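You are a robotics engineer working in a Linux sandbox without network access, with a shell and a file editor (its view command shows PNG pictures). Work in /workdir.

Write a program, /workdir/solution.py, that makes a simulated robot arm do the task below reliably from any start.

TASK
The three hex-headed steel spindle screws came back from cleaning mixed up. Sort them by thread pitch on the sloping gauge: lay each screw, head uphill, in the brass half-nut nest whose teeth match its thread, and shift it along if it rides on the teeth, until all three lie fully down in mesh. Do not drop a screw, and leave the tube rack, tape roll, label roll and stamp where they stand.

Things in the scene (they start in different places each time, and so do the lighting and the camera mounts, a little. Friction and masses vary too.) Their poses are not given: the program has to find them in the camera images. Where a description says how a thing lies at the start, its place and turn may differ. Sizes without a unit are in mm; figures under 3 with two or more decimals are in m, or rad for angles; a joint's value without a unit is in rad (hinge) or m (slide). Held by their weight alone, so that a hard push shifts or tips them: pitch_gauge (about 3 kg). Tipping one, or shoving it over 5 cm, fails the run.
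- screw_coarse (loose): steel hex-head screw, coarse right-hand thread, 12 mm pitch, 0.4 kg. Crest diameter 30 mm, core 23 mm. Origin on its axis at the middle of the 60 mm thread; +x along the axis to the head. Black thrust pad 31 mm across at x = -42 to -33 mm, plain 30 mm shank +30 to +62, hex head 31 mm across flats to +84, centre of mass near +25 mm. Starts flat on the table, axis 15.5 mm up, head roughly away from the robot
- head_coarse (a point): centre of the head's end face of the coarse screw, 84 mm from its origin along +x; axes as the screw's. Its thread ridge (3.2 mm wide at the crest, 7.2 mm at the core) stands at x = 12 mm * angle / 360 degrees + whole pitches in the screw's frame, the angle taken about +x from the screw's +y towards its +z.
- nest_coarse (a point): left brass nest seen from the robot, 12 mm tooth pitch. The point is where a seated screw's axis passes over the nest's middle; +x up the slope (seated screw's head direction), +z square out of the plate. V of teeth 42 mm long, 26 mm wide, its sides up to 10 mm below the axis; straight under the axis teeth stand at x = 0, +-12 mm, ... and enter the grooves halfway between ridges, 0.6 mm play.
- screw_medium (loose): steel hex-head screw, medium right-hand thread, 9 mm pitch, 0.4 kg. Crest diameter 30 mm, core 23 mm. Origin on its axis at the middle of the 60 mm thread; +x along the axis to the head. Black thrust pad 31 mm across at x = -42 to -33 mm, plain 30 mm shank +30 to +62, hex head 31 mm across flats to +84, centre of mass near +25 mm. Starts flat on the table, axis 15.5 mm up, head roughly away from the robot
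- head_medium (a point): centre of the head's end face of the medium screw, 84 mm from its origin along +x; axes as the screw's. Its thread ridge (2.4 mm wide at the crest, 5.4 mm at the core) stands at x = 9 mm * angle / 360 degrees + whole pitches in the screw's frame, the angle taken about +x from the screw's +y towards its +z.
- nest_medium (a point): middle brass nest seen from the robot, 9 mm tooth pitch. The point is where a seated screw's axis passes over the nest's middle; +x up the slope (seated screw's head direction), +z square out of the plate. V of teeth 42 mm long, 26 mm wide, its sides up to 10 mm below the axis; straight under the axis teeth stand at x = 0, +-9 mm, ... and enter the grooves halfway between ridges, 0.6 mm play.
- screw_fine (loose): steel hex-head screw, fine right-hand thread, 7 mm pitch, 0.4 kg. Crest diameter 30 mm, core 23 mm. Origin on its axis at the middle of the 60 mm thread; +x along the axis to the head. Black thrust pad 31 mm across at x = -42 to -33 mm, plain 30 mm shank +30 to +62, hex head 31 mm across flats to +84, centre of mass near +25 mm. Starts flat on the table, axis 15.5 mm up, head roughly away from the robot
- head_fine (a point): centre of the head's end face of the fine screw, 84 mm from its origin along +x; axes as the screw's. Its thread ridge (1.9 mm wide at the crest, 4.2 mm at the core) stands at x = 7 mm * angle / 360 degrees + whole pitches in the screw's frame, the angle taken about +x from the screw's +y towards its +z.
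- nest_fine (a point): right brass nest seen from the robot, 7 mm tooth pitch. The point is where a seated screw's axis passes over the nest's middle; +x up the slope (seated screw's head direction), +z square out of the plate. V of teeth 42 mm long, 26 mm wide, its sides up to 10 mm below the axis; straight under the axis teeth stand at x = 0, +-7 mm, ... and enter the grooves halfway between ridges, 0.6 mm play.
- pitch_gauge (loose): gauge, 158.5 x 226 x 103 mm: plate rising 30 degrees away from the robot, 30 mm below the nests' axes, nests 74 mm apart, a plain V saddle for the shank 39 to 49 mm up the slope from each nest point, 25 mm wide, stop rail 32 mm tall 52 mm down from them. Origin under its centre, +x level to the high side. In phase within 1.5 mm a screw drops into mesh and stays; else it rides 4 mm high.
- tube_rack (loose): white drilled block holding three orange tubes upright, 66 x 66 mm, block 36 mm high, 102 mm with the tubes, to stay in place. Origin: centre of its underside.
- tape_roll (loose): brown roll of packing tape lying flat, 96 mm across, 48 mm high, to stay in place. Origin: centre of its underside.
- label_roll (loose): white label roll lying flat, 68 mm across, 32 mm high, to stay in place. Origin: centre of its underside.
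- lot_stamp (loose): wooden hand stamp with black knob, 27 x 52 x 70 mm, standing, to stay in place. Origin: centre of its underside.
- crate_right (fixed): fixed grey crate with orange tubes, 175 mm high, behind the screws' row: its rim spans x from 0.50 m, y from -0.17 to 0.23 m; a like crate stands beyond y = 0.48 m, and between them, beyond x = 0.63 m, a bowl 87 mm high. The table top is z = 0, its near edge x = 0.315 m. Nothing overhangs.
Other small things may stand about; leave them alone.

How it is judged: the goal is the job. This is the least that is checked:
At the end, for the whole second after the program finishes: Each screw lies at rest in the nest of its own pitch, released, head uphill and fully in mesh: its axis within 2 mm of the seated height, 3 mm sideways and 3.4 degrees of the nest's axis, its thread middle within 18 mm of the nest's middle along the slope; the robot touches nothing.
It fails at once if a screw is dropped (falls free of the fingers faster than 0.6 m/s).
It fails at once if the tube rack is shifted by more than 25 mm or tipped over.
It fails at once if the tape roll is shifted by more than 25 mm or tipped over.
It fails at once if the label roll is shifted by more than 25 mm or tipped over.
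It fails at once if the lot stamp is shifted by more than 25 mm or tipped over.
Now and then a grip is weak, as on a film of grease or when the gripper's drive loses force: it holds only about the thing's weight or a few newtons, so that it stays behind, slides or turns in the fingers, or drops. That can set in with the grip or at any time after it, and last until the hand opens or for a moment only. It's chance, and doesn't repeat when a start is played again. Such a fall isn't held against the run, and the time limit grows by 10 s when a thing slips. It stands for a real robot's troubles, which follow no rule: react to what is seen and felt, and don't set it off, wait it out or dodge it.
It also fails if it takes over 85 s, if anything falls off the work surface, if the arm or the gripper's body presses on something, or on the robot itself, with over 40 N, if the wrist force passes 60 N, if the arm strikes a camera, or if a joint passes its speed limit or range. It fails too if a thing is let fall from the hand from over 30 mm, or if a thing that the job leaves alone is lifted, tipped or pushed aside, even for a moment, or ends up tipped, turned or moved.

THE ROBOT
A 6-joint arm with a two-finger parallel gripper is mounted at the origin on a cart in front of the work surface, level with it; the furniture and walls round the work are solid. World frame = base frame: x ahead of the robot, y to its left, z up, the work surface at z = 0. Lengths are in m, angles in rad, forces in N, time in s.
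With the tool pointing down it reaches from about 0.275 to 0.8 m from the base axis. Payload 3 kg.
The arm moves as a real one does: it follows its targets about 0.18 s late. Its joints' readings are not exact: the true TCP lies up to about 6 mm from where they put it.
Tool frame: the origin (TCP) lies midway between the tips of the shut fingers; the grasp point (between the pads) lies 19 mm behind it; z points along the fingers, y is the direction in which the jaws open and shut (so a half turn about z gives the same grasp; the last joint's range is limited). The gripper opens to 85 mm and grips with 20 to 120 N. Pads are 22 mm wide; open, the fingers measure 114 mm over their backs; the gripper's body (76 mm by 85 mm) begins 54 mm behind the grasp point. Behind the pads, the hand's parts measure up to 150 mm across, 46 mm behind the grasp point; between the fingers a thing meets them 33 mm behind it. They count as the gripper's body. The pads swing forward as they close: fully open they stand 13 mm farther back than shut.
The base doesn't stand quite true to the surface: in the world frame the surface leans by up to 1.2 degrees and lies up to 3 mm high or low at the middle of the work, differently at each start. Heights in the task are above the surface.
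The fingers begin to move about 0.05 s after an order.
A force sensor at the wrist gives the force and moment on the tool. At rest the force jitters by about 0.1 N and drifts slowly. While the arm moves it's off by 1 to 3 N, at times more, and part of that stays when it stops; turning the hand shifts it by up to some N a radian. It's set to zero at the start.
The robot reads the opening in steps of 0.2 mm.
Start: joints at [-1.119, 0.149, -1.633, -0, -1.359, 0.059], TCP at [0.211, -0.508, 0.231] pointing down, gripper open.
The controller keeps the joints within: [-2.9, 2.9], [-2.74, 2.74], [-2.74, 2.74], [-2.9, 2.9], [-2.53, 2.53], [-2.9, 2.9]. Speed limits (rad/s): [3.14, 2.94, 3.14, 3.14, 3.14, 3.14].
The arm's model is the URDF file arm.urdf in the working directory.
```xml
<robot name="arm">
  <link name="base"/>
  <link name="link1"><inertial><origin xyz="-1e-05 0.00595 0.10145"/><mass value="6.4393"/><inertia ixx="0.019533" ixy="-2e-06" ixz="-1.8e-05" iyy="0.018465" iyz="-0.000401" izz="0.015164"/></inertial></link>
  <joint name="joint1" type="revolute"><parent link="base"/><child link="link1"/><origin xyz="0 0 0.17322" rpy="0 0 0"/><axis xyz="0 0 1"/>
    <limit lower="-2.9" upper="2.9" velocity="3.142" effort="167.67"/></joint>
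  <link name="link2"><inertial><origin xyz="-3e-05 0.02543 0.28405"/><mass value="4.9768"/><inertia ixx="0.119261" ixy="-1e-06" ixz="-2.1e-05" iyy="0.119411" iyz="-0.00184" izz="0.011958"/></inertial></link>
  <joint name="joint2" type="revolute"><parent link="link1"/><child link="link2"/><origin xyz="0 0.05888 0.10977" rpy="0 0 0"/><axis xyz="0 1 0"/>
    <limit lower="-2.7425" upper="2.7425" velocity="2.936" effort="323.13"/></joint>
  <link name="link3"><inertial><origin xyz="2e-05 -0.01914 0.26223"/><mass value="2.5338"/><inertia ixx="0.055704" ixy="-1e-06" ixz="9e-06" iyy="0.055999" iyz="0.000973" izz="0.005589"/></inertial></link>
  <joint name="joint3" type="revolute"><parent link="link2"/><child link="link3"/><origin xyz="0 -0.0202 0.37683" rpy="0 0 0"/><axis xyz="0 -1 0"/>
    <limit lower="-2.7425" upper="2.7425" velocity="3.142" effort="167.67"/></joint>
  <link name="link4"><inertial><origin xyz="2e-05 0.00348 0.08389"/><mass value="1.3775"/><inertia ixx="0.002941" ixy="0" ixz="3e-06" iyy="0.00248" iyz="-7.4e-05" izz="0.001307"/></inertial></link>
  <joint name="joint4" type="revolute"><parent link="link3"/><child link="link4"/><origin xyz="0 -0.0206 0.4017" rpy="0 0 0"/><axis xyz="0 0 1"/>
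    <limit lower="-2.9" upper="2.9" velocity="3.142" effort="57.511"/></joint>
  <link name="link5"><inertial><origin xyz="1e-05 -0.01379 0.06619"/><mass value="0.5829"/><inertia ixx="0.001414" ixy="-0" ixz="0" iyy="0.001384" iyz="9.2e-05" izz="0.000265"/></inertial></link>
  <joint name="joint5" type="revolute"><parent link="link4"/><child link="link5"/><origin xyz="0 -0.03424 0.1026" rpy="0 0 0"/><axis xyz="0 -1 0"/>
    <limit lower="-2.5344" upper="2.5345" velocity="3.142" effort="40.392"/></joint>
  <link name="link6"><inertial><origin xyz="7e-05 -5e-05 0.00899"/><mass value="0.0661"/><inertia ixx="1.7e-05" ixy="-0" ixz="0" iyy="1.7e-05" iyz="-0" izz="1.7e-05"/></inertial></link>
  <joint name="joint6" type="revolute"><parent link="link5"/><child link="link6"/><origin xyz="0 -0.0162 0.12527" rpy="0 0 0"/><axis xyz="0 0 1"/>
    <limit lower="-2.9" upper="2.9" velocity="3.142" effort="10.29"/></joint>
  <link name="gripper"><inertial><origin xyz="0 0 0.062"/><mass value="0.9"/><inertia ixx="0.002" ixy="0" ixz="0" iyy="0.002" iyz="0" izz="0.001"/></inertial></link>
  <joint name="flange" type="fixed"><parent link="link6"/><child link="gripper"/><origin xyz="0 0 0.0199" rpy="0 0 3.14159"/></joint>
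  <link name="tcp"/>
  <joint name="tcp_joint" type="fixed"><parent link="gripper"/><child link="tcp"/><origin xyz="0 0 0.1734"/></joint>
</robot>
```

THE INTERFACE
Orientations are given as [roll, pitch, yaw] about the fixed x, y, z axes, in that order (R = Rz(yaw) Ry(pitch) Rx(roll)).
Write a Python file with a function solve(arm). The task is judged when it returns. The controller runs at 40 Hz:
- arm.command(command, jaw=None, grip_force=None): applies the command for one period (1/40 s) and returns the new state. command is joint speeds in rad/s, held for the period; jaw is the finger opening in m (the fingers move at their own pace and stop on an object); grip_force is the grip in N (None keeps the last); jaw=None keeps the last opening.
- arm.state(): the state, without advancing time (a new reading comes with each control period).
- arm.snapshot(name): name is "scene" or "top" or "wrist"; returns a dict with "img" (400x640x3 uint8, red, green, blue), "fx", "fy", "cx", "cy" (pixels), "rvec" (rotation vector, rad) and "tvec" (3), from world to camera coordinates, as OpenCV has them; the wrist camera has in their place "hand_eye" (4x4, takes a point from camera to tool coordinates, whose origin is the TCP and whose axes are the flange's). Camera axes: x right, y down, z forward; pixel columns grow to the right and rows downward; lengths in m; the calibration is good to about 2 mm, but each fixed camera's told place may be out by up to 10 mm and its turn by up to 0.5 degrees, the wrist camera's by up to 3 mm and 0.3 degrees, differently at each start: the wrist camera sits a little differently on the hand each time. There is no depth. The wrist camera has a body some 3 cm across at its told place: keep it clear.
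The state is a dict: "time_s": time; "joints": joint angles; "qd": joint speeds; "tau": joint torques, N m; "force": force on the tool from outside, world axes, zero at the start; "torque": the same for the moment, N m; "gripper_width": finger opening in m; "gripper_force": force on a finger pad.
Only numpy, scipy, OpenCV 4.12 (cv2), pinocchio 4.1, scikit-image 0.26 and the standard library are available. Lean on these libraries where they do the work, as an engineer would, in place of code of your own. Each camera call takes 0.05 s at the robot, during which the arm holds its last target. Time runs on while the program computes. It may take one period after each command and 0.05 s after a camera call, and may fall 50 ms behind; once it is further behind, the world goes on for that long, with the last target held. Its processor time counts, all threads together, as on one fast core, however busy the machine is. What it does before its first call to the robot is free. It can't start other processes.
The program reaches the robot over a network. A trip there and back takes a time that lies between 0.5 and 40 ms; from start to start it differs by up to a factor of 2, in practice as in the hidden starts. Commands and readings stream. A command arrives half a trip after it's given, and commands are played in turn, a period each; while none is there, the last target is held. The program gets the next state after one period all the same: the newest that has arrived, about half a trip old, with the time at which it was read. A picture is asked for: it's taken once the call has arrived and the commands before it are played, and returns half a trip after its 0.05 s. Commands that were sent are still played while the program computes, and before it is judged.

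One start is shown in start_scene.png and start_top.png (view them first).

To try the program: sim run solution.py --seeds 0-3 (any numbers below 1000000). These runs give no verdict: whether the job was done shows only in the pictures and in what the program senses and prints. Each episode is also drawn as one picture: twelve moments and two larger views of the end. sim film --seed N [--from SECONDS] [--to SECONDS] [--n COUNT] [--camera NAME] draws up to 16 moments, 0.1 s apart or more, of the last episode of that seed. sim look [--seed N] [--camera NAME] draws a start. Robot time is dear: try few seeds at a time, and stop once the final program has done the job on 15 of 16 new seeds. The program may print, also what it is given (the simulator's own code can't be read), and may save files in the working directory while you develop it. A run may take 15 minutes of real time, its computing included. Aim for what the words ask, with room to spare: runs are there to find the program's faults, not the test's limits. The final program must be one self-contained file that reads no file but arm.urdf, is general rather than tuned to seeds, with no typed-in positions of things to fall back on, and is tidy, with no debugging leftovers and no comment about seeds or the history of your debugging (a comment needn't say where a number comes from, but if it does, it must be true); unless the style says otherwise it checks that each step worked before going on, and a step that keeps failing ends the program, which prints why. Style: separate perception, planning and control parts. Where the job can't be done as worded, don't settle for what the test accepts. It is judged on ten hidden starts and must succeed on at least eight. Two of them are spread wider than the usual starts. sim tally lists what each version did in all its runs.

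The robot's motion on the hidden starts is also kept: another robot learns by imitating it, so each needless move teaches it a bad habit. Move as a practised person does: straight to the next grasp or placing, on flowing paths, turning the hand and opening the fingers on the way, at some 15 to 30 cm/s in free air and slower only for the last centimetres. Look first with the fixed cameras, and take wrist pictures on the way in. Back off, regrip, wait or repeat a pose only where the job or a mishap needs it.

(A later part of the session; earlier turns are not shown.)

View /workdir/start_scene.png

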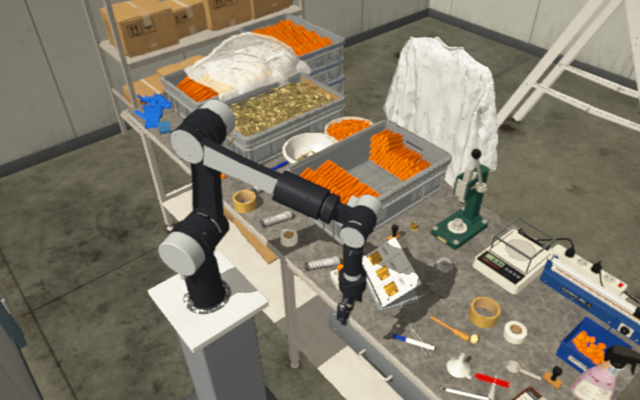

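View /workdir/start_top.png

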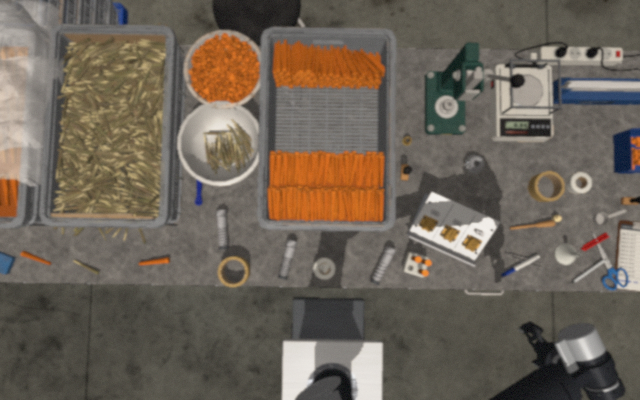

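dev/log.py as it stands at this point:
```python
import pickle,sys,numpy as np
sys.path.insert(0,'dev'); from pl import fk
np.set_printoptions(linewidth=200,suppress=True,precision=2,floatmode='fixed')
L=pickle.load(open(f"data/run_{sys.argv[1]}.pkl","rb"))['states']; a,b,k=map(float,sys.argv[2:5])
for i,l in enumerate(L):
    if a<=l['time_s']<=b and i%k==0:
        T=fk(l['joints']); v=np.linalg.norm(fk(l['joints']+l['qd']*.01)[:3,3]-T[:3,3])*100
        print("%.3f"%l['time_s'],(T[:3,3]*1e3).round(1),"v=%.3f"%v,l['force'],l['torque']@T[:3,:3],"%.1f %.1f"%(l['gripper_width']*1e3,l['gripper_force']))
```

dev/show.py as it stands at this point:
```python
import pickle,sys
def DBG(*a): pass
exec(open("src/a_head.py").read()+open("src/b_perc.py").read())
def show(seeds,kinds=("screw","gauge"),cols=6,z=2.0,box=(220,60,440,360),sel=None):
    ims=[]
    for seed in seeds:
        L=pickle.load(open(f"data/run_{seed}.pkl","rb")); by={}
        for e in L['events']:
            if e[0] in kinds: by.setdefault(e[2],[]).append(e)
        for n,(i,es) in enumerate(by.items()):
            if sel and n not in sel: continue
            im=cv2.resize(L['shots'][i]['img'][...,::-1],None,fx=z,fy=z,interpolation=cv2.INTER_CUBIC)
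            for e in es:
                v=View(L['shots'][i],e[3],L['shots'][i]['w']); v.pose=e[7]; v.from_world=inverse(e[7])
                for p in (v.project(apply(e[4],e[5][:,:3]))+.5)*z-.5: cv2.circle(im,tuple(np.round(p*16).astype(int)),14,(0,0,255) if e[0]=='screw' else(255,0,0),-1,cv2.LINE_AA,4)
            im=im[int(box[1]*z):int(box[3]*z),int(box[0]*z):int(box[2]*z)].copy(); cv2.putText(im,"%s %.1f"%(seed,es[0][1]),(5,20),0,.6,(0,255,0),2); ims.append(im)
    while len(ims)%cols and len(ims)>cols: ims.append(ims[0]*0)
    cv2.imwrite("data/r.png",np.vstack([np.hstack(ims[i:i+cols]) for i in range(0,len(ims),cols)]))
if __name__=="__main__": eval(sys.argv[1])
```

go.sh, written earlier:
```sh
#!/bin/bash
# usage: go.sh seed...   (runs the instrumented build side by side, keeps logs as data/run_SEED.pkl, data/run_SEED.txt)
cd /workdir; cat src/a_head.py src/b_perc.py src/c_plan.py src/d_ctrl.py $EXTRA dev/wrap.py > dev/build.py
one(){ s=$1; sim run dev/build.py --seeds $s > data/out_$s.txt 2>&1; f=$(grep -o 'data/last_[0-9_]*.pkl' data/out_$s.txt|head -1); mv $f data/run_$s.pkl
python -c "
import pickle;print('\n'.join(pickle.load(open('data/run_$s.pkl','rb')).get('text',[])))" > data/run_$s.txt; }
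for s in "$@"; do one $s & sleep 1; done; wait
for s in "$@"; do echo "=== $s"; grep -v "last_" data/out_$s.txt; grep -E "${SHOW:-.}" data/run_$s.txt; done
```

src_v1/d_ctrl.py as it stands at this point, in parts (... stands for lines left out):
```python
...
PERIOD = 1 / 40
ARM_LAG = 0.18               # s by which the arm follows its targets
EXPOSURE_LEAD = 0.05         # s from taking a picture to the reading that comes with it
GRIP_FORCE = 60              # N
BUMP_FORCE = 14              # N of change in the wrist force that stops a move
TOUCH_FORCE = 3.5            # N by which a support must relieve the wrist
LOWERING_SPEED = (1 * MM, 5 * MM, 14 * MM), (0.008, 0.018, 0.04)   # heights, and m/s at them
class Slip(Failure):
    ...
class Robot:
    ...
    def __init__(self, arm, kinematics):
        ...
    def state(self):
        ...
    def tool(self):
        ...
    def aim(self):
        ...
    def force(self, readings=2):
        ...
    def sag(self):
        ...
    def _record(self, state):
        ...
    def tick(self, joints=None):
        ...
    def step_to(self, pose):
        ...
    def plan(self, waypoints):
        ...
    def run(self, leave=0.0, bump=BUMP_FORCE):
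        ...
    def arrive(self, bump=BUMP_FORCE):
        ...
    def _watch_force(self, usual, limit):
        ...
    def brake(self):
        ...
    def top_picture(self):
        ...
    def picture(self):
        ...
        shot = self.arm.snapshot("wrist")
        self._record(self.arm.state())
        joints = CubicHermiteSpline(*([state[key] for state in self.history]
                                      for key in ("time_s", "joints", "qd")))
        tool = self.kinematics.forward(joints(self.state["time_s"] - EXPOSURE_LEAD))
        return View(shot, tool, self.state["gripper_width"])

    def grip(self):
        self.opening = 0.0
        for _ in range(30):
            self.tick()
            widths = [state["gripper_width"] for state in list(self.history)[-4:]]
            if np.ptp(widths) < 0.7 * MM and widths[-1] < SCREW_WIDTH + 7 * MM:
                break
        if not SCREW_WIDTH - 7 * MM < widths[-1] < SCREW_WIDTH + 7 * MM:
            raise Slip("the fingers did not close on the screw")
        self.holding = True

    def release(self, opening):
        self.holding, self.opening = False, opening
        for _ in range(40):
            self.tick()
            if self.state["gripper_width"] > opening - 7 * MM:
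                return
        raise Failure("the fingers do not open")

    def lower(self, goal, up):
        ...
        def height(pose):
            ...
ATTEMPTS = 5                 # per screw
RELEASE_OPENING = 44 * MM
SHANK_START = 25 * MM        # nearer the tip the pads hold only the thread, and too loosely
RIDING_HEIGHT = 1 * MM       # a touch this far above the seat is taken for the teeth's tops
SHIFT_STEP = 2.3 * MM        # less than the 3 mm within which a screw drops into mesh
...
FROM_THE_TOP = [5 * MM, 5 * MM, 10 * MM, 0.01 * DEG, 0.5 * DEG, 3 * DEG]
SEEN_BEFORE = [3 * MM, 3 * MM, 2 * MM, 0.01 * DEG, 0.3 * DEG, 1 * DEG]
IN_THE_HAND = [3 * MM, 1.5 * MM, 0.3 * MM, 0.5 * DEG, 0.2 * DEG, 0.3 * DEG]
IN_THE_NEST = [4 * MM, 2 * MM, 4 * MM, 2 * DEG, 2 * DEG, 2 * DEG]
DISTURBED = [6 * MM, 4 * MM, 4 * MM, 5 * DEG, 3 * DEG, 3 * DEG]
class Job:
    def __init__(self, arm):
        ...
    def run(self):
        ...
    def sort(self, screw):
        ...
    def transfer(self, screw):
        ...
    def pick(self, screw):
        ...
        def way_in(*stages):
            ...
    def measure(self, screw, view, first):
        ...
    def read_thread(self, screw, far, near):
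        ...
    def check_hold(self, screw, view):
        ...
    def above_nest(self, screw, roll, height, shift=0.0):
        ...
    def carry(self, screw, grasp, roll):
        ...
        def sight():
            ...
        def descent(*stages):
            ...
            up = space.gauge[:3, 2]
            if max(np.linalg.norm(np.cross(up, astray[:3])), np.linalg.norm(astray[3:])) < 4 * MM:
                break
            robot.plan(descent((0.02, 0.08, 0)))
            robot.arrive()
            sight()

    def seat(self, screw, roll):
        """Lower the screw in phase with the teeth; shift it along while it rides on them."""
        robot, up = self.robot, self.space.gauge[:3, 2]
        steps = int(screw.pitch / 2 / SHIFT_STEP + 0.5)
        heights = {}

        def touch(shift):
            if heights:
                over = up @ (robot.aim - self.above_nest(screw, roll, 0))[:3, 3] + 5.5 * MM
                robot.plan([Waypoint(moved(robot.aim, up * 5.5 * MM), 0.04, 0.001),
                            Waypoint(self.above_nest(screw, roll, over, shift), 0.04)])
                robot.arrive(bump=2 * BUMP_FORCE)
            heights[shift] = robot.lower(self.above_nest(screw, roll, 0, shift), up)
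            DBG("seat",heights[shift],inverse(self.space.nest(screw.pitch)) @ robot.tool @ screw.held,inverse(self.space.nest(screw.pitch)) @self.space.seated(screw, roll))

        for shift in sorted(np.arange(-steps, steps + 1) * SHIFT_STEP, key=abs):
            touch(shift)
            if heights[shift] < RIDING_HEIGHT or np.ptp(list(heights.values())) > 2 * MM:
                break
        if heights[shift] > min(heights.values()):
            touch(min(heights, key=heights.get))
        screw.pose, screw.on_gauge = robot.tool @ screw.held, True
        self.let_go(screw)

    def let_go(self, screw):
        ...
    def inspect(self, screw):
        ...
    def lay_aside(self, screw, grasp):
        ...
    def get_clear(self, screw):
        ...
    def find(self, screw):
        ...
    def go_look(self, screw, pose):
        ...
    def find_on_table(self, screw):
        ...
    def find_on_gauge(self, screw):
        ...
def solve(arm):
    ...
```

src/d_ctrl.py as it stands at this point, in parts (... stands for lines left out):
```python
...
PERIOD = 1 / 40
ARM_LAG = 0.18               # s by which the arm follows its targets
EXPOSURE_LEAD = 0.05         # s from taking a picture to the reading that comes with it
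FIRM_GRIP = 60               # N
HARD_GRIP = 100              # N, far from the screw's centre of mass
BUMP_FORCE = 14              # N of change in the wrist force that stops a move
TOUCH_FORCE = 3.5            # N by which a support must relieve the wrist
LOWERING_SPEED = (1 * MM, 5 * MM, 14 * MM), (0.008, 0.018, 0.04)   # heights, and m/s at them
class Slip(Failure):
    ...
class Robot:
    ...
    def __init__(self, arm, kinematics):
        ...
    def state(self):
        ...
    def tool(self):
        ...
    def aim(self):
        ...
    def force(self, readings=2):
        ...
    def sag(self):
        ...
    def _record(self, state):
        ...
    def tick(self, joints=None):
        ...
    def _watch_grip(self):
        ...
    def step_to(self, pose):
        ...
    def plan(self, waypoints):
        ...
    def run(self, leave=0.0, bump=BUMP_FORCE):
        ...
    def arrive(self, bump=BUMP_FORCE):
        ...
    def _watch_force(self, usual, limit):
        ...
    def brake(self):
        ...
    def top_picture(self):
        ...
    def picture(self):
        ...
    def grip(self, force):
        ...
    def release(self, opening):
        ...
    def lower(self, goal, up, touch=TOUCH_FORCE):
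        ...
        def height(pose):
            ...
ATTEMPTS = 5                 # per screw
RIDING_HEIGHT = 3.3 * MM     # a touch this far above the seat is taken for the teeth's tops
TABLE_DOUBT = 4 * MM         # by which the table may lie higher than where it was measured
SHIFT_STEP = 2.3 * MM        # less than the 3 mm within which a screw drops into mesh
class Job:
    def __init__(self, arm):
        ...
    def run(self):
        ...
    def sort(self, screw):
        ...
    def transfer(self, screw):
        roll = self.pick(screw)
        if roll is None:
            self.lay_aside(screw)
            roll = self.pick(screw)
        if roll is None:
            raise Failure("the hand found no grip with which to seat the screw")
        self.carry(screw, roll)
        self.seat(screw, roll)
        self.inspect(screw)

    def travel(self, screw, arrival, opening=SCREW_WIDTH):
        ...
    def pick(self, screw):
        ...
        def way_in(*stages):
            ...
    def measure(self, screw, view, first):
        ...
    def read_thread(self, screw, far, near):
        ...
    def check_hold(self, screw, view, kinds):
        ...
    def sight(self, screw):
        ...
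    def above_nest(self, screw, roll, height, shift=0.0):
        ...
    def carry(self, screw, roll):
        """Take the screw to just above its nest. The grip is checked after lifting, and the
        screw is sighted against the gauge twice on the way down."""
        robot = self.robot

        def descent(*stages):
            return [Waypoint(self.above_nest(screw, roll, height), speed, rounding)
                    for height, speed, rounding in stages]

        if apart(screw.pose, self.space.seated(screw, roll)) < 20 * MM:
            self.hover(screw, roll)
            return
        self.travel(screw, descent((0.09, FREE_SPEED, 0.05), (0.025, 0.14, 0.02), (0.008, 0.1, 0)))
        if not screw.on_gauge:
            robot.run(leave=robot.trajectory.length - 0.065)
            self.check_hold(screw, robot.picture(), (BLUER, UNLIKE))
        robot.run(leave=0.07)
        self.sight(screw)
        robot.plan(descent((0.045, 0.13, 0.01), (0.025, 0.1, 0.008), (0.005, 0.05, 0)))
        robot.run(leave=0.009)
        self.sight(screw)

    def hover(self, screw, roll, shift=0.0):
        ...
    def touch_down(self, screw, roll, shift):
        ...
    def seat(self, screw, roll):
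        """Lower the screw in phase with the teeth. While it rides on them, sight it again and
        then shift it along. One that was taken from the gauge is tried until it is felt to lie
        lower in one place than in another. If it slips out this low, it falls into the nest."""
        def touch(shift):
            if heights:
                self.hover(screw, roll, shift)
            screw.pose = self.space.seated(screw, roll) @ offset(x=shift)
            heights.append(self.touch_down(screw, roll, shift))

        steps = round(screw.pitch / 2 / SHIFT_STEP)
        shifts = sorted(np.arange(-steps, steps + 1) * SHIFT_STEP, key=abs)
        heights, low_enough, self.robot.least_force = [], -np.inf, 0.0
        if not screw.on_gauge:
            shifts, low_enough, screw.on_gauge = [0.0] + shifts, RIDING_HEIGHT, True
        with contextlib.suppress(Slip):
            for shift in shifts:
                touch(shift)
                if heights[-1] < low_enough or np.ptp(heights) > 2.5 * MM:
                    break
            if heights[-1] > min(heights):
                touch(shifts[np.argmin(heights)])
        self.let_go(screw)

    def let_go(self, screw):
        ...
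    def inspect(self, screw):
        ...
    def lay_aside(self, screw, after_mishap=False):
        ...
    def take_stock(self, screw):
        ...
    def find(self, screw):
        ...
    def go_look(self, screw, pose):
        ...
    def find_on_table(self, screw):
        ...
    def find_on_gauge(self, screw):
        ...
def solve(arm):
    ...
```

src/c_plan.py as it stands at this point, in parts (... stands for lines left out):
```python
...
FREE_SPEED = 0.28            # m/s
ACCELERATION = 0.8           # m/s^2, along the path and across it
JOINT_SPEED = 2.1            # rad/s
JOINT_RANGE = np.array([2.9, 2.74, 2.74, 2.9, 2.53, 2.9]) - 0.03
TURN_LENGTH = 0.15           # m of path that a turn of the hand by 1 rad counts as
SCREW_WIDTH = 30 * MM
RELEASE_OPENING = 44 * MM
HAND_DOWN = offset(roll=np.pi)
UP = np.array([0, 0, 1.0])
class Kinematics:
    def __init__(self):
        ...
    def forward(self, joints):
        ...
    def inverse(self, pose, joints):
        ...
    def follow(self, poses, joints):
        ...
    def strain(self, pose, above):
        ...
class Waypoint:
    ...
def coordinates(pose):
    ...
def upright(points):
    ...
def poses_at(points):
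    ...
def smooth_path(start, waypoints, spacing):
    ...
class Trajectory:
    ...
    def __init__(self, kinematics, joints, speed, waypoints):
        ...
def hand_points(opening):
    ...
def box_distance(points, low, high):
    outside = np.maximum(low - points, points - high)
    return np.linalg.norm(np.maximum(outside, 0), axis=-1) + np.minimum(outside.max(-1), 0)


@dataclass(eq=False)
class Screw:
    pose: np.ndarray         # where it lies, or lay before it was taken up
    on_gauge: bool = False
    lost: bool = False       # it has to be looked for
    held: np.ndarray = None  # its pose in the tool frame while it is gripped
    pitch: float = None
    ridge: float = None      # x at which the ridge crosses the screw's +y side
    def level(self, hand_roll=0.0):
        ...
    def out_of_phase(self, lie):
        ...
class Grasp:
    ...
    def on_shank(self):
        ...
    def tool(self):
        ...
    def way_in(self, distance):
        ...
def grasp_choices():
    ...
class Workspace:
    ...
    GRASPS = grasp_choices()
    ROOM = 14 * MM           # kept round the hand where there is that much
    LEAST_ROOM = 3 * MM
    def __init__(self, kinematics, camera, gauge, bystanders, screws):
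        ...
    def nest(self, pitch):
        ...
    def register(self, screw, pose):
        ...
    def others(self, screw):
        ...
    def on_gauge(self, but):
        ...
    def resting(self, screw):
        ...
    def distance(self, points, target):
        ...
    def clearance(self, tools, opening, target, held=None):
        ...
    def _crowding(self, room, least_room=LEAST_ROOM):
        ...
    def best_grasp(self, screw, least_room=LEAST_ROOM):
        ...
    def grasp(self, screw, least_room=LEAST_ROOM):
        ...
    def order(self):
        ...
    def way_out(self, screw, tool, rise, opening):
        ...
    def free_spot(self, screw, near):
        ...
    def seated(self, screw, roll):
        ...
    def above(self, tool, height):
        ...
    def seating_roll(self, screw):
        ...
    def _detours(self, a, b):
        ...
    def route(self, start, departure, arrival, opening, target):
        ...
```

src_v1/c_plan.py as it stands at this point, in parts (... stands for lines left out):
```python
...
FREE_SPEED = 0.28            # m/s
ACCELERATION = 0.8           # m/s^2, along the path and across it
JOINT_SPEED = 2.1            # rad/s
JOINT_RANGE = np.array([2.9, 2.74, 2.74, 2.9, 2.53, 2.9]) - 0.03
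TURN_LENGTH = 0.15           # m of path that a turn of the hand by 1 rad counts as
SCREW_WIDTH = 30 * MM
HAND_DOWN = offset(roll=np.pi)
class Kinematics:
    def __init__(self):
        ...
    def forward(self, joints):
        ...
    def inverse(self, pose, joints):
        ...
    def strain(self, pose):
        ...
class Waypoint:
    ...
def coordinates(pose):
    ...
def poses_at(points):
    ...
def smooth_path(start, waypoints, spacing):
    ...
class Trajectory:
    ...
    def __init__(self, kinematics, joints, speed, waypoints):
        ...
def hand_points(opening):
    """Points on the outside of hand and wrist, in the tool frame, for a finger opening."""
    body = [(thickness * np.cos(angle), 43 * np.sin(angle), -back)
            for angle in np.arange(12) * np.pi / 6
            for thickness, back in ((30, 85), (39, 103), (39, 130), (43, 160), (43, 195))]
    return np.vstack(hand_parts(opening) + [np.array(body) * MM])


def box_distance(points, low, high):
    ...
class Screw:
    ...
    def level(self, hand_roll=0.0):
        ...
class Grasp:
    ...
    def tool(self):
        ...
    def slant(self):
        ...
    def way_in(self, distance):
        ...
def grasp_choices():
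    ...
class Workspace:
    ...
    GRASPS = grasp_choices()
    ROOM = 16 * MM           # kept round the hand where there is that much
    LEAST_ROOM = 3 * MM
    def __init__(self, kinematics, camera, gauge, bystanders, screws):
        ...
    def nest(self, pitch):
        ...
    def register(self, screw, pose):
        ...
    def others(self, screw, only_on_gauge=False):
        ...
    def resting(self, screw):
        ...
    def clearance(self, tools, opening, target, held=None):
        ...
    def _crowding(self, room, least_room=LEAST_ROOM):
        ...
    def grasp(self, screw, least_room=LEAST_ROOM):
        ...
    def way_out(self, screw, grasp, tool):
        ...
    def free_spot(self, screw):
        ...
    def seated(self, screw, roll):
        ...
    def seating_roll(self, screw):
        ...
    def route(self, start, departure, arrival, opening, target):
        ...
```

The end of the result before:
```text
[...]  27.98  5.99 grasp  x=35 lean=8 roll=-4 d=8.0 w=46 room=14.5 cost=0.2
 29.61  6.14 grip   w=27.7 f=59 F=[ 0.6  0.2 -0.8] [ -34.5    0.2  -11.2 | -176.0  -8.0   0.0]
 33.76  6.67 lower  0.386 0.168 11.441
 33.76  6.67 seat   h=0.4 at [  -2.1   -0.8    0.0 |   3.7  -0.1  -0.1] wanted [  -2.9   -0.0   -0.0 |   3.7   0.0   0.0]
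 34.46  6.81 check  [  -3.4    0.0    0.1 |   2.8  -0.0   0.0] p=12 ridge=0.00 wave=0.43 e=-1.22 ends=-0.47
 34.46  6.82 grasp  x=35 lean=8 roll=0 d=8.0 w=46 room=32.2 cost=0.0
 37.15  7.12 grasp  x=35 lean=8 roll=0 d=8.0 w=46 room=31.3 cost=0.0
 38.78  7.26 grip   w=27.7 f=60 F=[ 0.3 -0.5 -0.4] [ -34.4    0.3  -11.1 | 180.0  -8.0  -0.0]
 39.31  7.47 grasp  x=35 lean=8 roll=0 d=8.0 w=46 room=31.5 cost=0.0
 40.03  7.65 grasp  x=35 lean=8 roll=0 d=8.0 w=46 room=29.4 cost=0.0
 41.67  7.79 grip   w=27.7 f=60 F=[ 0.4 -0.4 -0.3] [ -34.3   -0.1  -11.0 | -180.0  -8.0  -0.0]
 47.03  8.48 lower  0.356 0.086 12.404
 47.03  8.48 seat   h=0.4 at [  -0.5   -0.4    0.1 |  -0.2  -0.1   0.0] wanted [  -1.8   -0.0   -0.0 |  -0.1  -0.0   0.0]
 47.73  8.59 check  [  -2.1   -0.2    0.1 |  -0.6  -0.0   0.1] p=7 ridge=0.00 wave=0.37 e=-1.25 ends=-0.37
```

```bash
cd /workdir; grep -E "screw|waves" data/run_14.txt | sed -n 1,12p | cut -c1-200; python dev/log.py 14 12.9 14.0 2; echo;  python dev/log.py 14 38.6 39.7 2; python dev/show.py "show([14],z=2.5,box=(240,40,440,350),cols=4,sel=[0,1,2,3])"
```

View /workdir/data/r.png

```text
  2.04  2.51 screw  [ 378.6 -169.1   12.7 |   0.0  -0.0 -46.2] n=72 m=1.00
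  2.04  2.51 waves  12:0.08@2.12 9:0.61@-0.07 7:0.02@-3.12
  2.43  2.57 screw  [ 378.2 -169.7   12.9 |  -0.0  -0.0 -46.0] n=77 m=1.00
  2.43  2.57 waves  12:0.02@1.76 9:0.61@0.11 7:0.01@1.79
 11.93  3.94 screw  [ 420.2 -129.0   13.1 |   0.0  -0.1 105.0] n=77 m=1.00
 11.93  3.94 waves  12:0.02@-0.89 9:0.61@-0.18 7:0.06@3.40
 12.32  4.02 screw  [ 420.3 -129.3   13.6 |   0.0  -0.1 104.9] n=77 m=1.00
 12.32  4.02 waves  12:0.03@1.56 9:0.62@-0.02 7:0.04@2.99
 13.99  4.28 screw  [ 415.1 -125.5   32.7 |   0.5  -0.9 104.5] n=40 m=1.00
 15.73  4.41 screw  [ 486.6 -331.5  152.1 |   3.8 -27.2  -3.9] n=56 m=0.86
 16.38  4.54 screw  [ 510.3 -347.6   98.9 |   4.4 -30.0 -15.6] n=56 m=0.91
 18.13  4.74 screw  [ 521.0 -351.2   77.3 |   3.6 -30.1 -15.6] n=70 m=0.99
12.942 [ 412.50 -101.50   23.30] v=0.073 [-0.24  0.95 -0.06] [ 0.05 -0.11  0.02] 46.0 0.0
12.992 [ 412.50 -100.10   20.00] v=0.068 [0.00 1.13 0.07] [ 0.06 -0.09  0.01] 46.0 0.0
13.042 [412.40 -98.90  17.00] v=0.061 [ 0.15  1.22 -0.61] [ 0.05 -0.09  0.01] 46.0 0.0
13.092 [412.30 -97.80  14.40] v=0.053 [-0.07  0.98 -0.38] [ 0.05 -0.09  0.01] 46.0 0.0
13.142 [412.20 -96.80  12.10] v=0.045 [ 0.41  0.88 -0.03] [ 0.05 -0.10  0.01] 46.0 0.0
13.192 [412.10 -96.10  10.20] v=0.038 [ 0.16  1.13 -0.22] [ 0.05 -0.11  0.02] 46.0 0.0
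13.242 [412.00 -95.40   8.60] v=0.029 [ 0.28  1.31 -0.27] [ 0.05 -0.10  0.01] 46.0 0.0
13.292 [412.00 -95.00   7.50] v=0.018 [ 0.19  0.74 -0.02] [ 0.06 -0.11  0.02] 46.0 0.0
13.342 [411.90 -94.70   6.90] v=0.009 [-0.01  0.61 -0.00] [ 0.06 -0.10  0.02] 46.0 0.0
13.392 [412.00 -94.60   6.60] v=0.004 [-0.04  0.81 -0.11] [ 0.04 -0.10  0.02] 42.4 0.0
13.442 [412.00 -94.50   6.50] v=0.002 [ 0.04  0.62 -0.15] [ 0.05 -0.10  0.01] 35.2 0.0
13.492 [412.20 -94.50   6.60] v=0.020 [-5.54  1.17 20.28] [0.87 0.80 0.09] 28.1 45.0
13.542 [412.30 -94.50   6.60] v=0.002 [-0.37  1.74 24.74] [-0.24  0.78 -0.03] 27.7 59.9
13.592 [412.30 -94.50   6.60] v=0.000 [-0.39  1.80 24.39] [-0.25  0.76 -0.03] 27.7 59.9
13.642 [412.30 -94.50   6.60] v=0.001 [-0.46  1.73 24.62] [-0.26  0.77 -0.04] 27.7 59.9
13.692 [412.30 -94.50   6.60] v=0.000 [-0.36  1.59 24.30] [-0.26  0.77 -0.04] 27.7 59.9
13.742 [412.30 -94.50   6.60] v=0.000 [-0.44  1.58 24.54] [-0.26  0.78 -0.05] 27.7 59.9
13.792 [412.30 -94.50   6.70] v=0.005 [-0.04  2.04 14.00] [-0.16  0.49 -0.10] 27.7 58.9
13.842 [411.90 -94.30   7.70] v=0.045 [ 1.62  0.01 -4.97] [-0.03 -0.22  0.01] 27.5 59.5
13.892 [410.40 -93.40  10.90] v=0.100 [ 0.91 -0.14 -5.43] [ 0.04 -0.22  0.01] 27.5 59.5
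13.942 [408.40 -92.10  16.50] v=0.141 [ 0.37  0.89 -4.63] [ 0.09 -0.20  0.02] 27.5 59.5
13.992 [406.80 -90.90  24.00] v=0.167 [ 0.06  1.48 -5.63] [ 0.16 -0.11  0.01] 27.5 59.5

38.633 [521.50 324.50   3.30] v=0.003 [0.34 0.19 0.18] [ 0.00 -0.09  0.00] 39.0 0.0
38.683 [521.60 324.60   3.30] v=0.002 [0.42 0.02 0.13] [-0.00 -0.09 -0.00] 31.6 0.0
38.733 [522.00 324.80   3.60] v=0.005 [-2.56  1.20  9.95] [ 0.04 -0.40  0.02] 27.7 60.7
38.783 [522.10 324.90   3.70] v=0.001 [ 0.29 -0.54 -0.42] [-0.09 -0.05  0.00] 27.7 59.6
38.833 [522.10 324.90   3.70] v=0.001 [ 0.07 -0.50 -0.49] [-0.06 -0.13  0.01] 27.7 59.6
38.883 [522.10 324.90   3.70] v=0.001 [ 0.23 -0.41 -0.40] [-0.06 -0.12  0.01] 27.7 59.6
38.933 [522.10 324.80   3.60] v=0.003 [ 0.53 -0.13 -2.96] [ 0.02 -0.13  0.00] 28.7 31.9
38.983 [522.10 324.90   3.60] v=0.001 [ 0.48 -0.57 -2.09] [-0.00 -0.09  0.02] 28.9 23.3
39.033 [522.10 324.80   3.70] v=0.009 [ 1.23  0.18 -3.03] [ 0.19 -0.07  0.01] 28.9 21.4
39.083 [521.40 324.10   5.20] v=0.065 [ 0.95  0.26 -3.59] [ 0.14 -0.10  0.01] 28.9 20.6
39.133 [520.60 322.90   9.80] v=0.132 [ 0.30  0.22 -1.00] [ 0.12 -0.10  0.02] 28.9 14.1
39.183 [520.70 322.40  18.10] v=0.197 [0.86 0.74 1.39] [ 0.21 -0.11  0.03] 25.1 2.8
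39.233 [521.10 322.00  28.70] v=0.223 [ 0.37  0.13 -0.38] [ 0.00 -0.08  0.01] 17.1 0.0
39.283 [521.30 321.60  39.70] v=0.213 [ 0.43 -0.31  0.27] [-0.03 -0.09  0.01] 10.9 0.0
39.333 [521.40 321.70  49.40] v=0.172 [-0.18 -0.32  0.25] [-0.02 -0.09 -0.01] 17.5 0.0
39.383 [521.50 321.90  56.70] v=0.120 [0.04 0.23 0.49] [-0.03 -0.09 -0.00] 24.9 0.0
39.433 [521.40 322.00  61.40] v=0.073 [0.27 0.48 0.34] [-0.01 -0.10  0.01] 32.4 0.0
39.483 [521.00 321.70  64.40] v=0.052 [ 0.46  0.32 -0.07] [-0.02 -0.08 -0.00] 39.8 0.0
39.533 [520.10 321.10  66.70] v=0.058 [ 1.06 -0.54 -0.06] [-0.03 -0.07  0.01] 45.6 0.0
39.583 [518.50 320.70  69.80] v=0.082 [ 0.99 -0.30 -1.01] [-0.03 -0.08  0.01] 46.0 0.0
39.633 [516.30 320.60  74.20] v=0.117 [ 0.81 -0.63 -1.13] [-0.01 -0.09  0.01] 46.0 0.0
39.683 [513.50 320.80  80.30] v=0.154 [ 1.41 -0.06 -0.72] [-0.01 -0.08  0.01] 46.0 0.0
```

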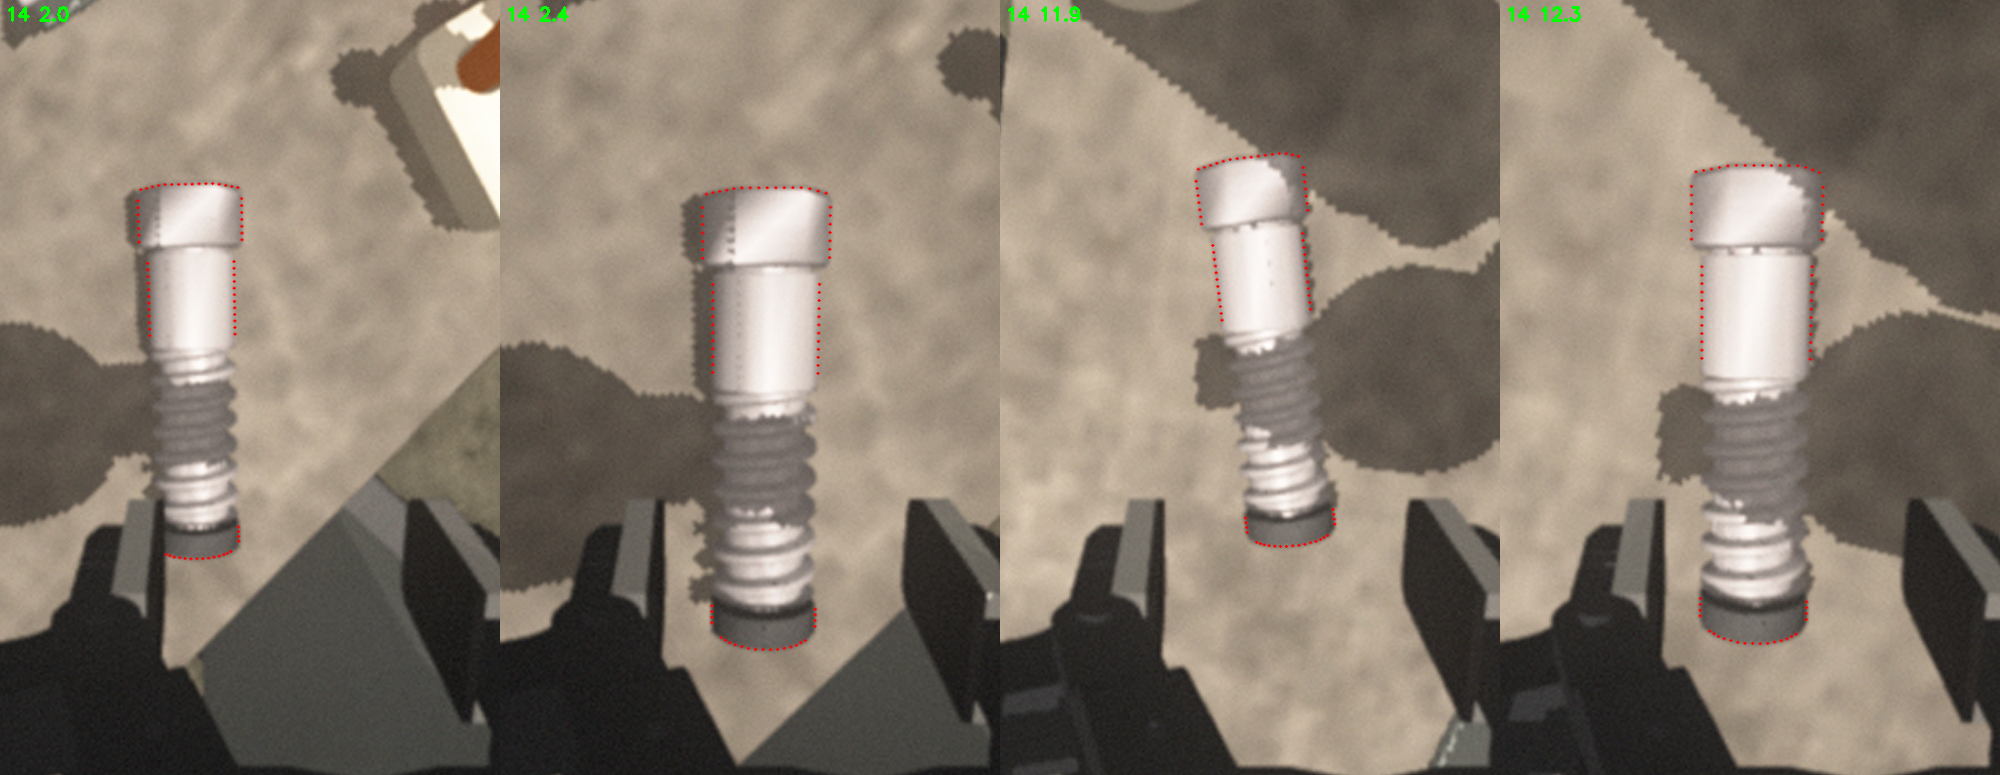

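```bash
cd /workdir; python - <<'E'
exec(open('dev/ed.py').read())
s=open('src/d_ctrl.py').read()
s=between(s,"    def grip(self","    def release",'''    def _close(self, force):
        """Close the fingers until they stop; returns the width at which they do."""
        self.opening, self.grip_force = 0.0, force
        for _ in range(30):
            self.tick()
            widths = [state["gripper_width"] for state in list(self.history)[-4:]]
            if np.ptp(widths) < 0.7 * MM and widths[-1] < SCREW_WIDTH + 7 * MM:
                break
        return widths[-1]

    def grip(self, force):
        """Grip the screw between the fingers; once more if the grip comes out weak."""
        opening, self.least_force = self.opening, 0.6 * force
        width = self._close(force)
        if self.state["gripper_force"] < self.least_force:
            self.release(opening)
            width = self._close(force)
        if abs(width - SCREW_WIDTH) > 7 * MM:
            raise Slip("the fingers did not close on the screw")
        self.least_width, self.holding = min(width, SCREW_WIDTH - 2 * MM) - 3 * MM, True

''')
s=sub(s,"63 * DEG","91 * DEG")
s=sub(s,'''        self.carry(screw, roll)
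        self.seat(screw, roll)
''','''        from_the_gauge = screw.on_gauge
        self.carry(screw, roll)
        self.seat(screw, roll, by_feel=from_the_gauge)
''')
s=sub(s,'''        robot.run(leave=0.07)
        self.sight(screw)
''','''        robot.run(leave=0.07)
        self.sight(screw)
        # From here on the nest is the nearest support, even for a weak grip.
        screw.pose, screw.on_gauge, robot.least_force = self.space.seated(screw, roll), True, 0.0
''')
s=between(s,"    def seat(self","        def touch(",'''    def seat(self, screw, roll, by_feel):
        """Lower the screw in phase with the teeth. While it rides on them, sight it again and
        then shift it along. `by_feel` goes on until it lies lower in one place than in another.
        If it slips out this low, it falls into the nest."""
''')
s=between(s,"        heights, low_enough, self.robot","        with contextlib.suppress(Slip):\n            for shift",'''        shifts, low_enough = (shifts, -np.inf) if by_feel else ([0.0] + shifts, RIDING_HEIGHT)
        heights = []
''')
s=sub(s,"    pose: np.ndarray         # where it lies, or lay before it was taken up","") if False else s
open('src/d_ctrl.py','w').write(s)
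s=open('src/c_plan.py').read()
s=sub(s,"# where it lies, or lay before it was taken up","# where it lies; while it is carried, where it lay or is about to lie")
s=between(s,"    body = [(thickness","    return np.vstack(hand_parts",'''    sections = (30, 43, 85), (39, 43, 103), (39, 43, 130), (43, 43, 160), (43, 43, 195), (52, 52, 235)
    body = [(thickness * np.cos(angle), width * np.sin(angle), -back)
            for angle in np.arange(12) * np.pi / 6 for thickness, width, back in sections]
''')
open('src/c_plan.py','w').write(s)
E
python dev/t_plan.py 0 0 | grep -E "FAIL|bad"; export SHOW="grip|seat|check|spot|found|^ +[1-9].*grasp"; dev/go.sh 0 10;  dev/go.sh 21 31
```

```text
bad 0
=== 0
seed 0: ran (28.42 s, 0.22 s of it while the program computed)
  peaks (forces smoothed over 0.04 s; joint_speed as a share of its limit): {'wrist_N': 9.62, 'joint_speed': 0.61}
  printed:
    9.5 s: the screw of 12 mm pitch lies in mesh.
    20.1 s: the screw of 9 mm pitch lies in mesh.
    26.6 s: the screw of 7 mm pitch lies in mesh.
seed 0 drawn, picture: /workdir/pics/film_26_0.png
1 run
  3.12  2.70 grasp  x=30 lean=12 roll=0 d=8.0 w=46 room=14.1 cost=1.4
  4.72  2.82 grip   w=27.5 f=59 F=[-3.9 -1.5 -1.8] [ -28.7    0.3  -12.5 | 180.0 -12.0  -0.1]
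  8.73  3.38 seat   h=0.9 at [  -4.5   -0.8    0.4 |  -4.2   0.1   0.0] wanted [  -3.1    0.0    0.0 |  -4.2   0.0  -0.0]
  9.43  3.50 check  [  -3.5    0.3   -0.1 |  -4.2   0.0  -0.3] p=12 ridge=0.00 wave=0.23 e=-1.25 ends=-0.41
  9.43  3.57 grasp  x=35 lean=8 roll=12 d=7.2 w=46 room=13.9 cost=1.8
 12.47  3.83 grasp  x=35 lean=12 roll=8 d=8.0 w=46 room=15.1 cost=1.2
 14.10  3.95 grip   w=27.5 f=60 F=[-4.4 -1.5 -0.6] [ -34.0    0.5  -13.8 | 172.0 -12.0  -0.0]
 19.32  4.74 seat   h=3.0 at [  -1.8    0.5    2.2 | -15.9  -0.1   0.0] wanted [  -2.6   -0.0    0.0 | -16.0   0.0  -0.0]
 20.02  4.87 check  [  -2.8    0.3   -0.0 | -15.6  -0.1  -0.2] p=9 ridge=0.00 wave=0.16 e=-1.66 ends=-0.21
 20.02  4.99 grasp  x=35 lean=8 roll=16 d=5.3 w=46 room=13.0 cost=4.1
 21.08  5.27 grasp  x=35 lean=3 roll=16 d=6.3 w=46 room=8.1 cost=9.0
 22.76  5.42 grip   w=27.5 f=59 F=[-2.   0.6  0.2] [ -34.9    0.2   -6.3 | 164.0  -3.0   0.0]
 25.85  5.84 seat   h=1.7 at [  -1.0   -0.2    1.3 | -16.0  -0.1   0.1] wanted [  -2.1   -0.0   -0.0 | -15.9   0.0  -0.0]
 26.55  5.96 check  [  -2.8    0.1    0.3 | -16.6   0.0  -0.0] p=7 ridge=0.00 wave=0.41 e=-1.12 ends=-0.73
=== 10
seed 10: ran (30.97 s, 0.21 s of it while the program computed)
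  peaks (forces smoothed over 0.04 s; joint_speed as a share of its limit): {'wrist_N': 9.98, 'joint_speed': 0.63}
  printed:
    7.9 s: the screw of 9 mm pitch lies in mesh.
    18.2 s: the screw of 12 mm pitch lies in mesh.
    29.1 s: the screw of 7 mm pitch lies in mesh.
seed 10 drawn, picture: /workdir/pics/film_27_10.png
1 run
  2.26  2.33 grasp  x=35 lean=8 roll=0 d=8.0 w=46 room=17.8 cost=0.0
  3.86  2.45 grip   w=27.5 f=59 F=[ 0.9 -1.2 -1.3] [ -34.4   -0.1  -11.0 | -180.0  -8.0   0.0]
  7.15  3.01 seat   h=1.9 at [  -2.7   -0.0    1.2 |  -3.8  -0.1   0.1] wanted [  -2.3   -0.0    0.0 |  -3.8  -0.0   0.0]
  7.85  3.12 check  [  -2.7    0.1    0.0 |  -4.1  -0.0  -0.2] p=9 ridge=0.00 wave=0.23 e=-1.66 ends=-0.36
  7.85  3.29 grasp  x=30 lean=20 roll=-8 d=6.7 w=46 room=12.3 cost=6.4
 10.42  3.57 grasp  x=30 lean=20 roll=-8 d=6.7 w=46 room=11.8 cost=6.6
 12.05  3.70 grip   w=27.5 f=59 F=[ 1.4 -0.9 -1.9] [ -27.9    0.0  -15.1 | -172.0 -20.0   0.0]
 17.44  4.39 seat   h=-1.5 at [  -2.2   -0.2   -2.1 |  -0.2  -0.1  -0.0] wanted [  -3.0    0.0    0.0 |  -0.2  -0.0   0.0]
 18.14  4.52 check  [  -3.3    0.0   -0.0 |   0.2   0.0  -0.1] p=12 ridge=0.00 wave=0.17 e=-1.96 ends=-0.32
 18.14  4.54 grasp  x=35 lean=8 roll=0 d=8.0 w=46 room=25.5 cost=0.0
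 21.38  4.82 grasp  x=35 lean=8 roll=0 d=8.0 w=46 room=25.4 cost=0.0
 22.98  4.94 grip   w=27.7 f=60 F=[ 0.6 -1.5 -0.4] [ -34.7    0.1  -11.2 | 180.0  -8.0  -0.0]
 28.38  5.64 seat   h=2.5 at [  -0.7   -0.7    1.9 |  -0.0  -0.1  -0.1] wanted [  -1.8    0.0   -0.0 |  -0.0   0.0   0.0]
 29.07  5.74 check  [  -2.2   -0.0    0.0 |  -0.4   0.0  -0.1] p=7 ridge=0.00 wave=0.35 e=-1.11 ends=-0.44
=== 21
seed 21: ran (29.08 s, 0.21 s of it while the program computed)
  peaks (forces smoothed over 0.04 s; joint_speed as a share of its limit): {'wrist_N': 8.95, 'joint_speed': 0.66}
  printed:
    8.2 s: the screw of 12 mm pitch lies in mesh.
    16.5 s: the screw of 9 mm pitch lies in mesh.
    27.2 s: the screw of 7 mm pitch lies in mesh.
seed 21 drawn, picture: /workdir/pics/film_28_21.png
1 run
  2.12  2.72 grasp  x=35 lean=16 roll=0 d=8.0 w=46 room=14.1 cost=1.8
  3.75  2.84 grip   w=27.7 f=59 F=[-0.1  0.4 -2.3] [ -33.3   -0.1  -15.8 | -180.0 -16.0   0.0]
  7.38  3.51 seat   h=-1.6 at [  -2.3   -0.1   -2.0 |  -0.1  -0.1  -0.0] wanted [  -3.0   -0.0    0.0 |  -0.1   0.0   0.0]
  8.08  3.60 check  [  -3.7    0.1    0.0 |  -0.4   0.0  -0.1] p=12 ridge=0.00 wave=0.22 e=-2.73 ends=-0.71
  8.08  3.61 grasp  x=35 lean=12 roll=8 d=8.0 w=46 room=12.4 cost=1.6
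 10.18  3.84 grasp  x=35 lean=12 roll=8 d=8.0 w=46 room=13.5 cost=1.3
 11.79  3.97 grip   w=27.7 f=59 F=[ 0.2  0.6 -2. ] [ -34.3    0.2  -13.6 | 172.0 -12.0   0.0]
 15.74  4.46 seat   h=1.7 at [  -2.8   -0.2    1.2 | -12.1  -0.1   0.0] wanted [  -2.6    0.0    0.0 | -12.1   0.0  -0.0]
 16.44  4.57 check  [  -3.1    0.1   -0.0 | -12.5  -0.0  -0.3] p=9 ridge=0.00 wave=0.13 e=-0.96 ends=-0.53
 16.44  4.69 grasp  x=35 lean=8 roll=-20 d=4.4 w=40 room=11.2 cost=9.0
 19.32  5.04 grasp  x=30 lean=8 roll=-20 d=4.4 w=40 room=8.6 cost=12.8
 20.98  5.19 grip   w=27.3 f=59 F=[-0.6  1.   7.8] [ -29.8    0.1   -7.0 | -160.0  -8.0  -0.0]
 26.48  5.97 seat   h=0.7 at [  -0.2    0.1    0.3 |  19.8  -0.1   0.0] wanted [  -1.4    0.0    0.0 |  19.8   0.0  -0.0]
 27.18  6.09 check  [  -1.8    0.3    0.1 |  18.9   0.1  -0.3] p=7 ridge=0.00 wave=0.37 e=-1.12 ends=-0.41
=== 31
seed 31: ran (32.8 s, 0.33 s of it while the program computed)
  peaks (forces smoothed over 0.04 s; joint_speed as a share of its limit): {'wrist_N': 12.54, 'joint_speed': 0.29}
  printed:
    13.3 s: the screw of 9 mm pitch lies in mesh.
    24.0 s: the screw of 7 mm pitch lies in mesh.
    31.0 s: the screw of 12 mm pitch lies in mesh.
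seed 31 drawn, picture: /workdir/pics/film_29_31.png
1 run
  3.07  2.79 grasp  x=35 lean=8 roll=0 d=8.0 w=46 room=16.9 cost=0.0
  4.72  2.91 grip   w=27.7 f=59 F=[-2.9 -0.7  1.1] [ -34.5   -0.4  -11.2 | -180.0  -8.0   0.0]
  8.80  3.69 seat   h=5.3 at [  -2.1   -0.0    4.2 |  -0.5   0.0  -0.1] wanted [  -2.3   -0.0    0.0 |  -0.5   0.0   0.0]
 10.12  3.82 seat   h=5.2 at [  -2.4    0.0    4.0 |  -0.5   0.1  -0.0] wanted [  -2.3    0.0    0.0 |  -0.5   0.0   0.0]
 11.28  3.94 seat   h=9.5 at [  -6.2    0.1    7.5 |  -0.5   0.2   0.0] wanted [  -2.3   -0.0    0.0 |  -0.6  -0.0   0.0]
 12.52  4.10 seat   h=5.3 at [  -2.8   -0.6    4.1 |  -0.5   0.1  -0.1] wanted [  -2.3    0.0    0.0 |  -0.6  -0.0   0.0]
 13.22  4.22 check  [  -2.9   -0.2    0.1 |  -1.1   0.0   0.2] p=9 ridge=0.00 wave=0.30 e=-1.30 ends=-0.59
 13.22  4.24 grasp  x=35 lean=8 roll=0 d=8.0 w=46 room=30.9 cost=0.0
 16.25  4.54 grasp  x=35 lean=8 roll=0 d=8.0 w=46 room=32.6 cost=0.0
 17.85  4.66 grip   w=27.7 f=59 F=[-1.5  0.2  0.5] [ -34.3    0.4  -11.3 | 179.9  -8.0  -0.1]
 23.28  5.42 seat   h=2.0 at [  -1.2   -0.4    1.4 |  -0.3  -0.1  -0.0] wanted [  -1.8   -0.0    0.0 |  -0.3  -0.0   0.0]
 23.98  5.54 check  [  -2.4   -0.2    0.2 |  -0.5  -0.0   0.0] p=7 ridge=0.00 wave=0.34 e=-1.31 ends=-0.59
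 23.98  5.67 grasp  x=30 lean=12 roll=4 d=8.0 w=46 room=5.6 cost=11.3
 25.32  5.95 grasp  x=30 lean=12 roll=4 d=8.0 w=46 room=4.0 cost=15.5
 26.97  6.09 grip   w=27.5 f=59 F=[-2.1  0.2  0.7] [ -29.3   -0.2  -12.7 | 176.0 -12.0   0.0]
 30.21  6.55 seat   h=-0.3 at [  -2.3   -0.2   -0.6 |   3.9  -0.1   0.0] wanted [  -2.9   -0.0    0.0 |   3.9  -0.0   0.0]
 30.91  6.65 check  [  -3.5    0.0    0.2 |   3.9   0.0  -0.0] p=12 ridge=0.00 wave=0.47 e=-0.78 ends=-0.65
```

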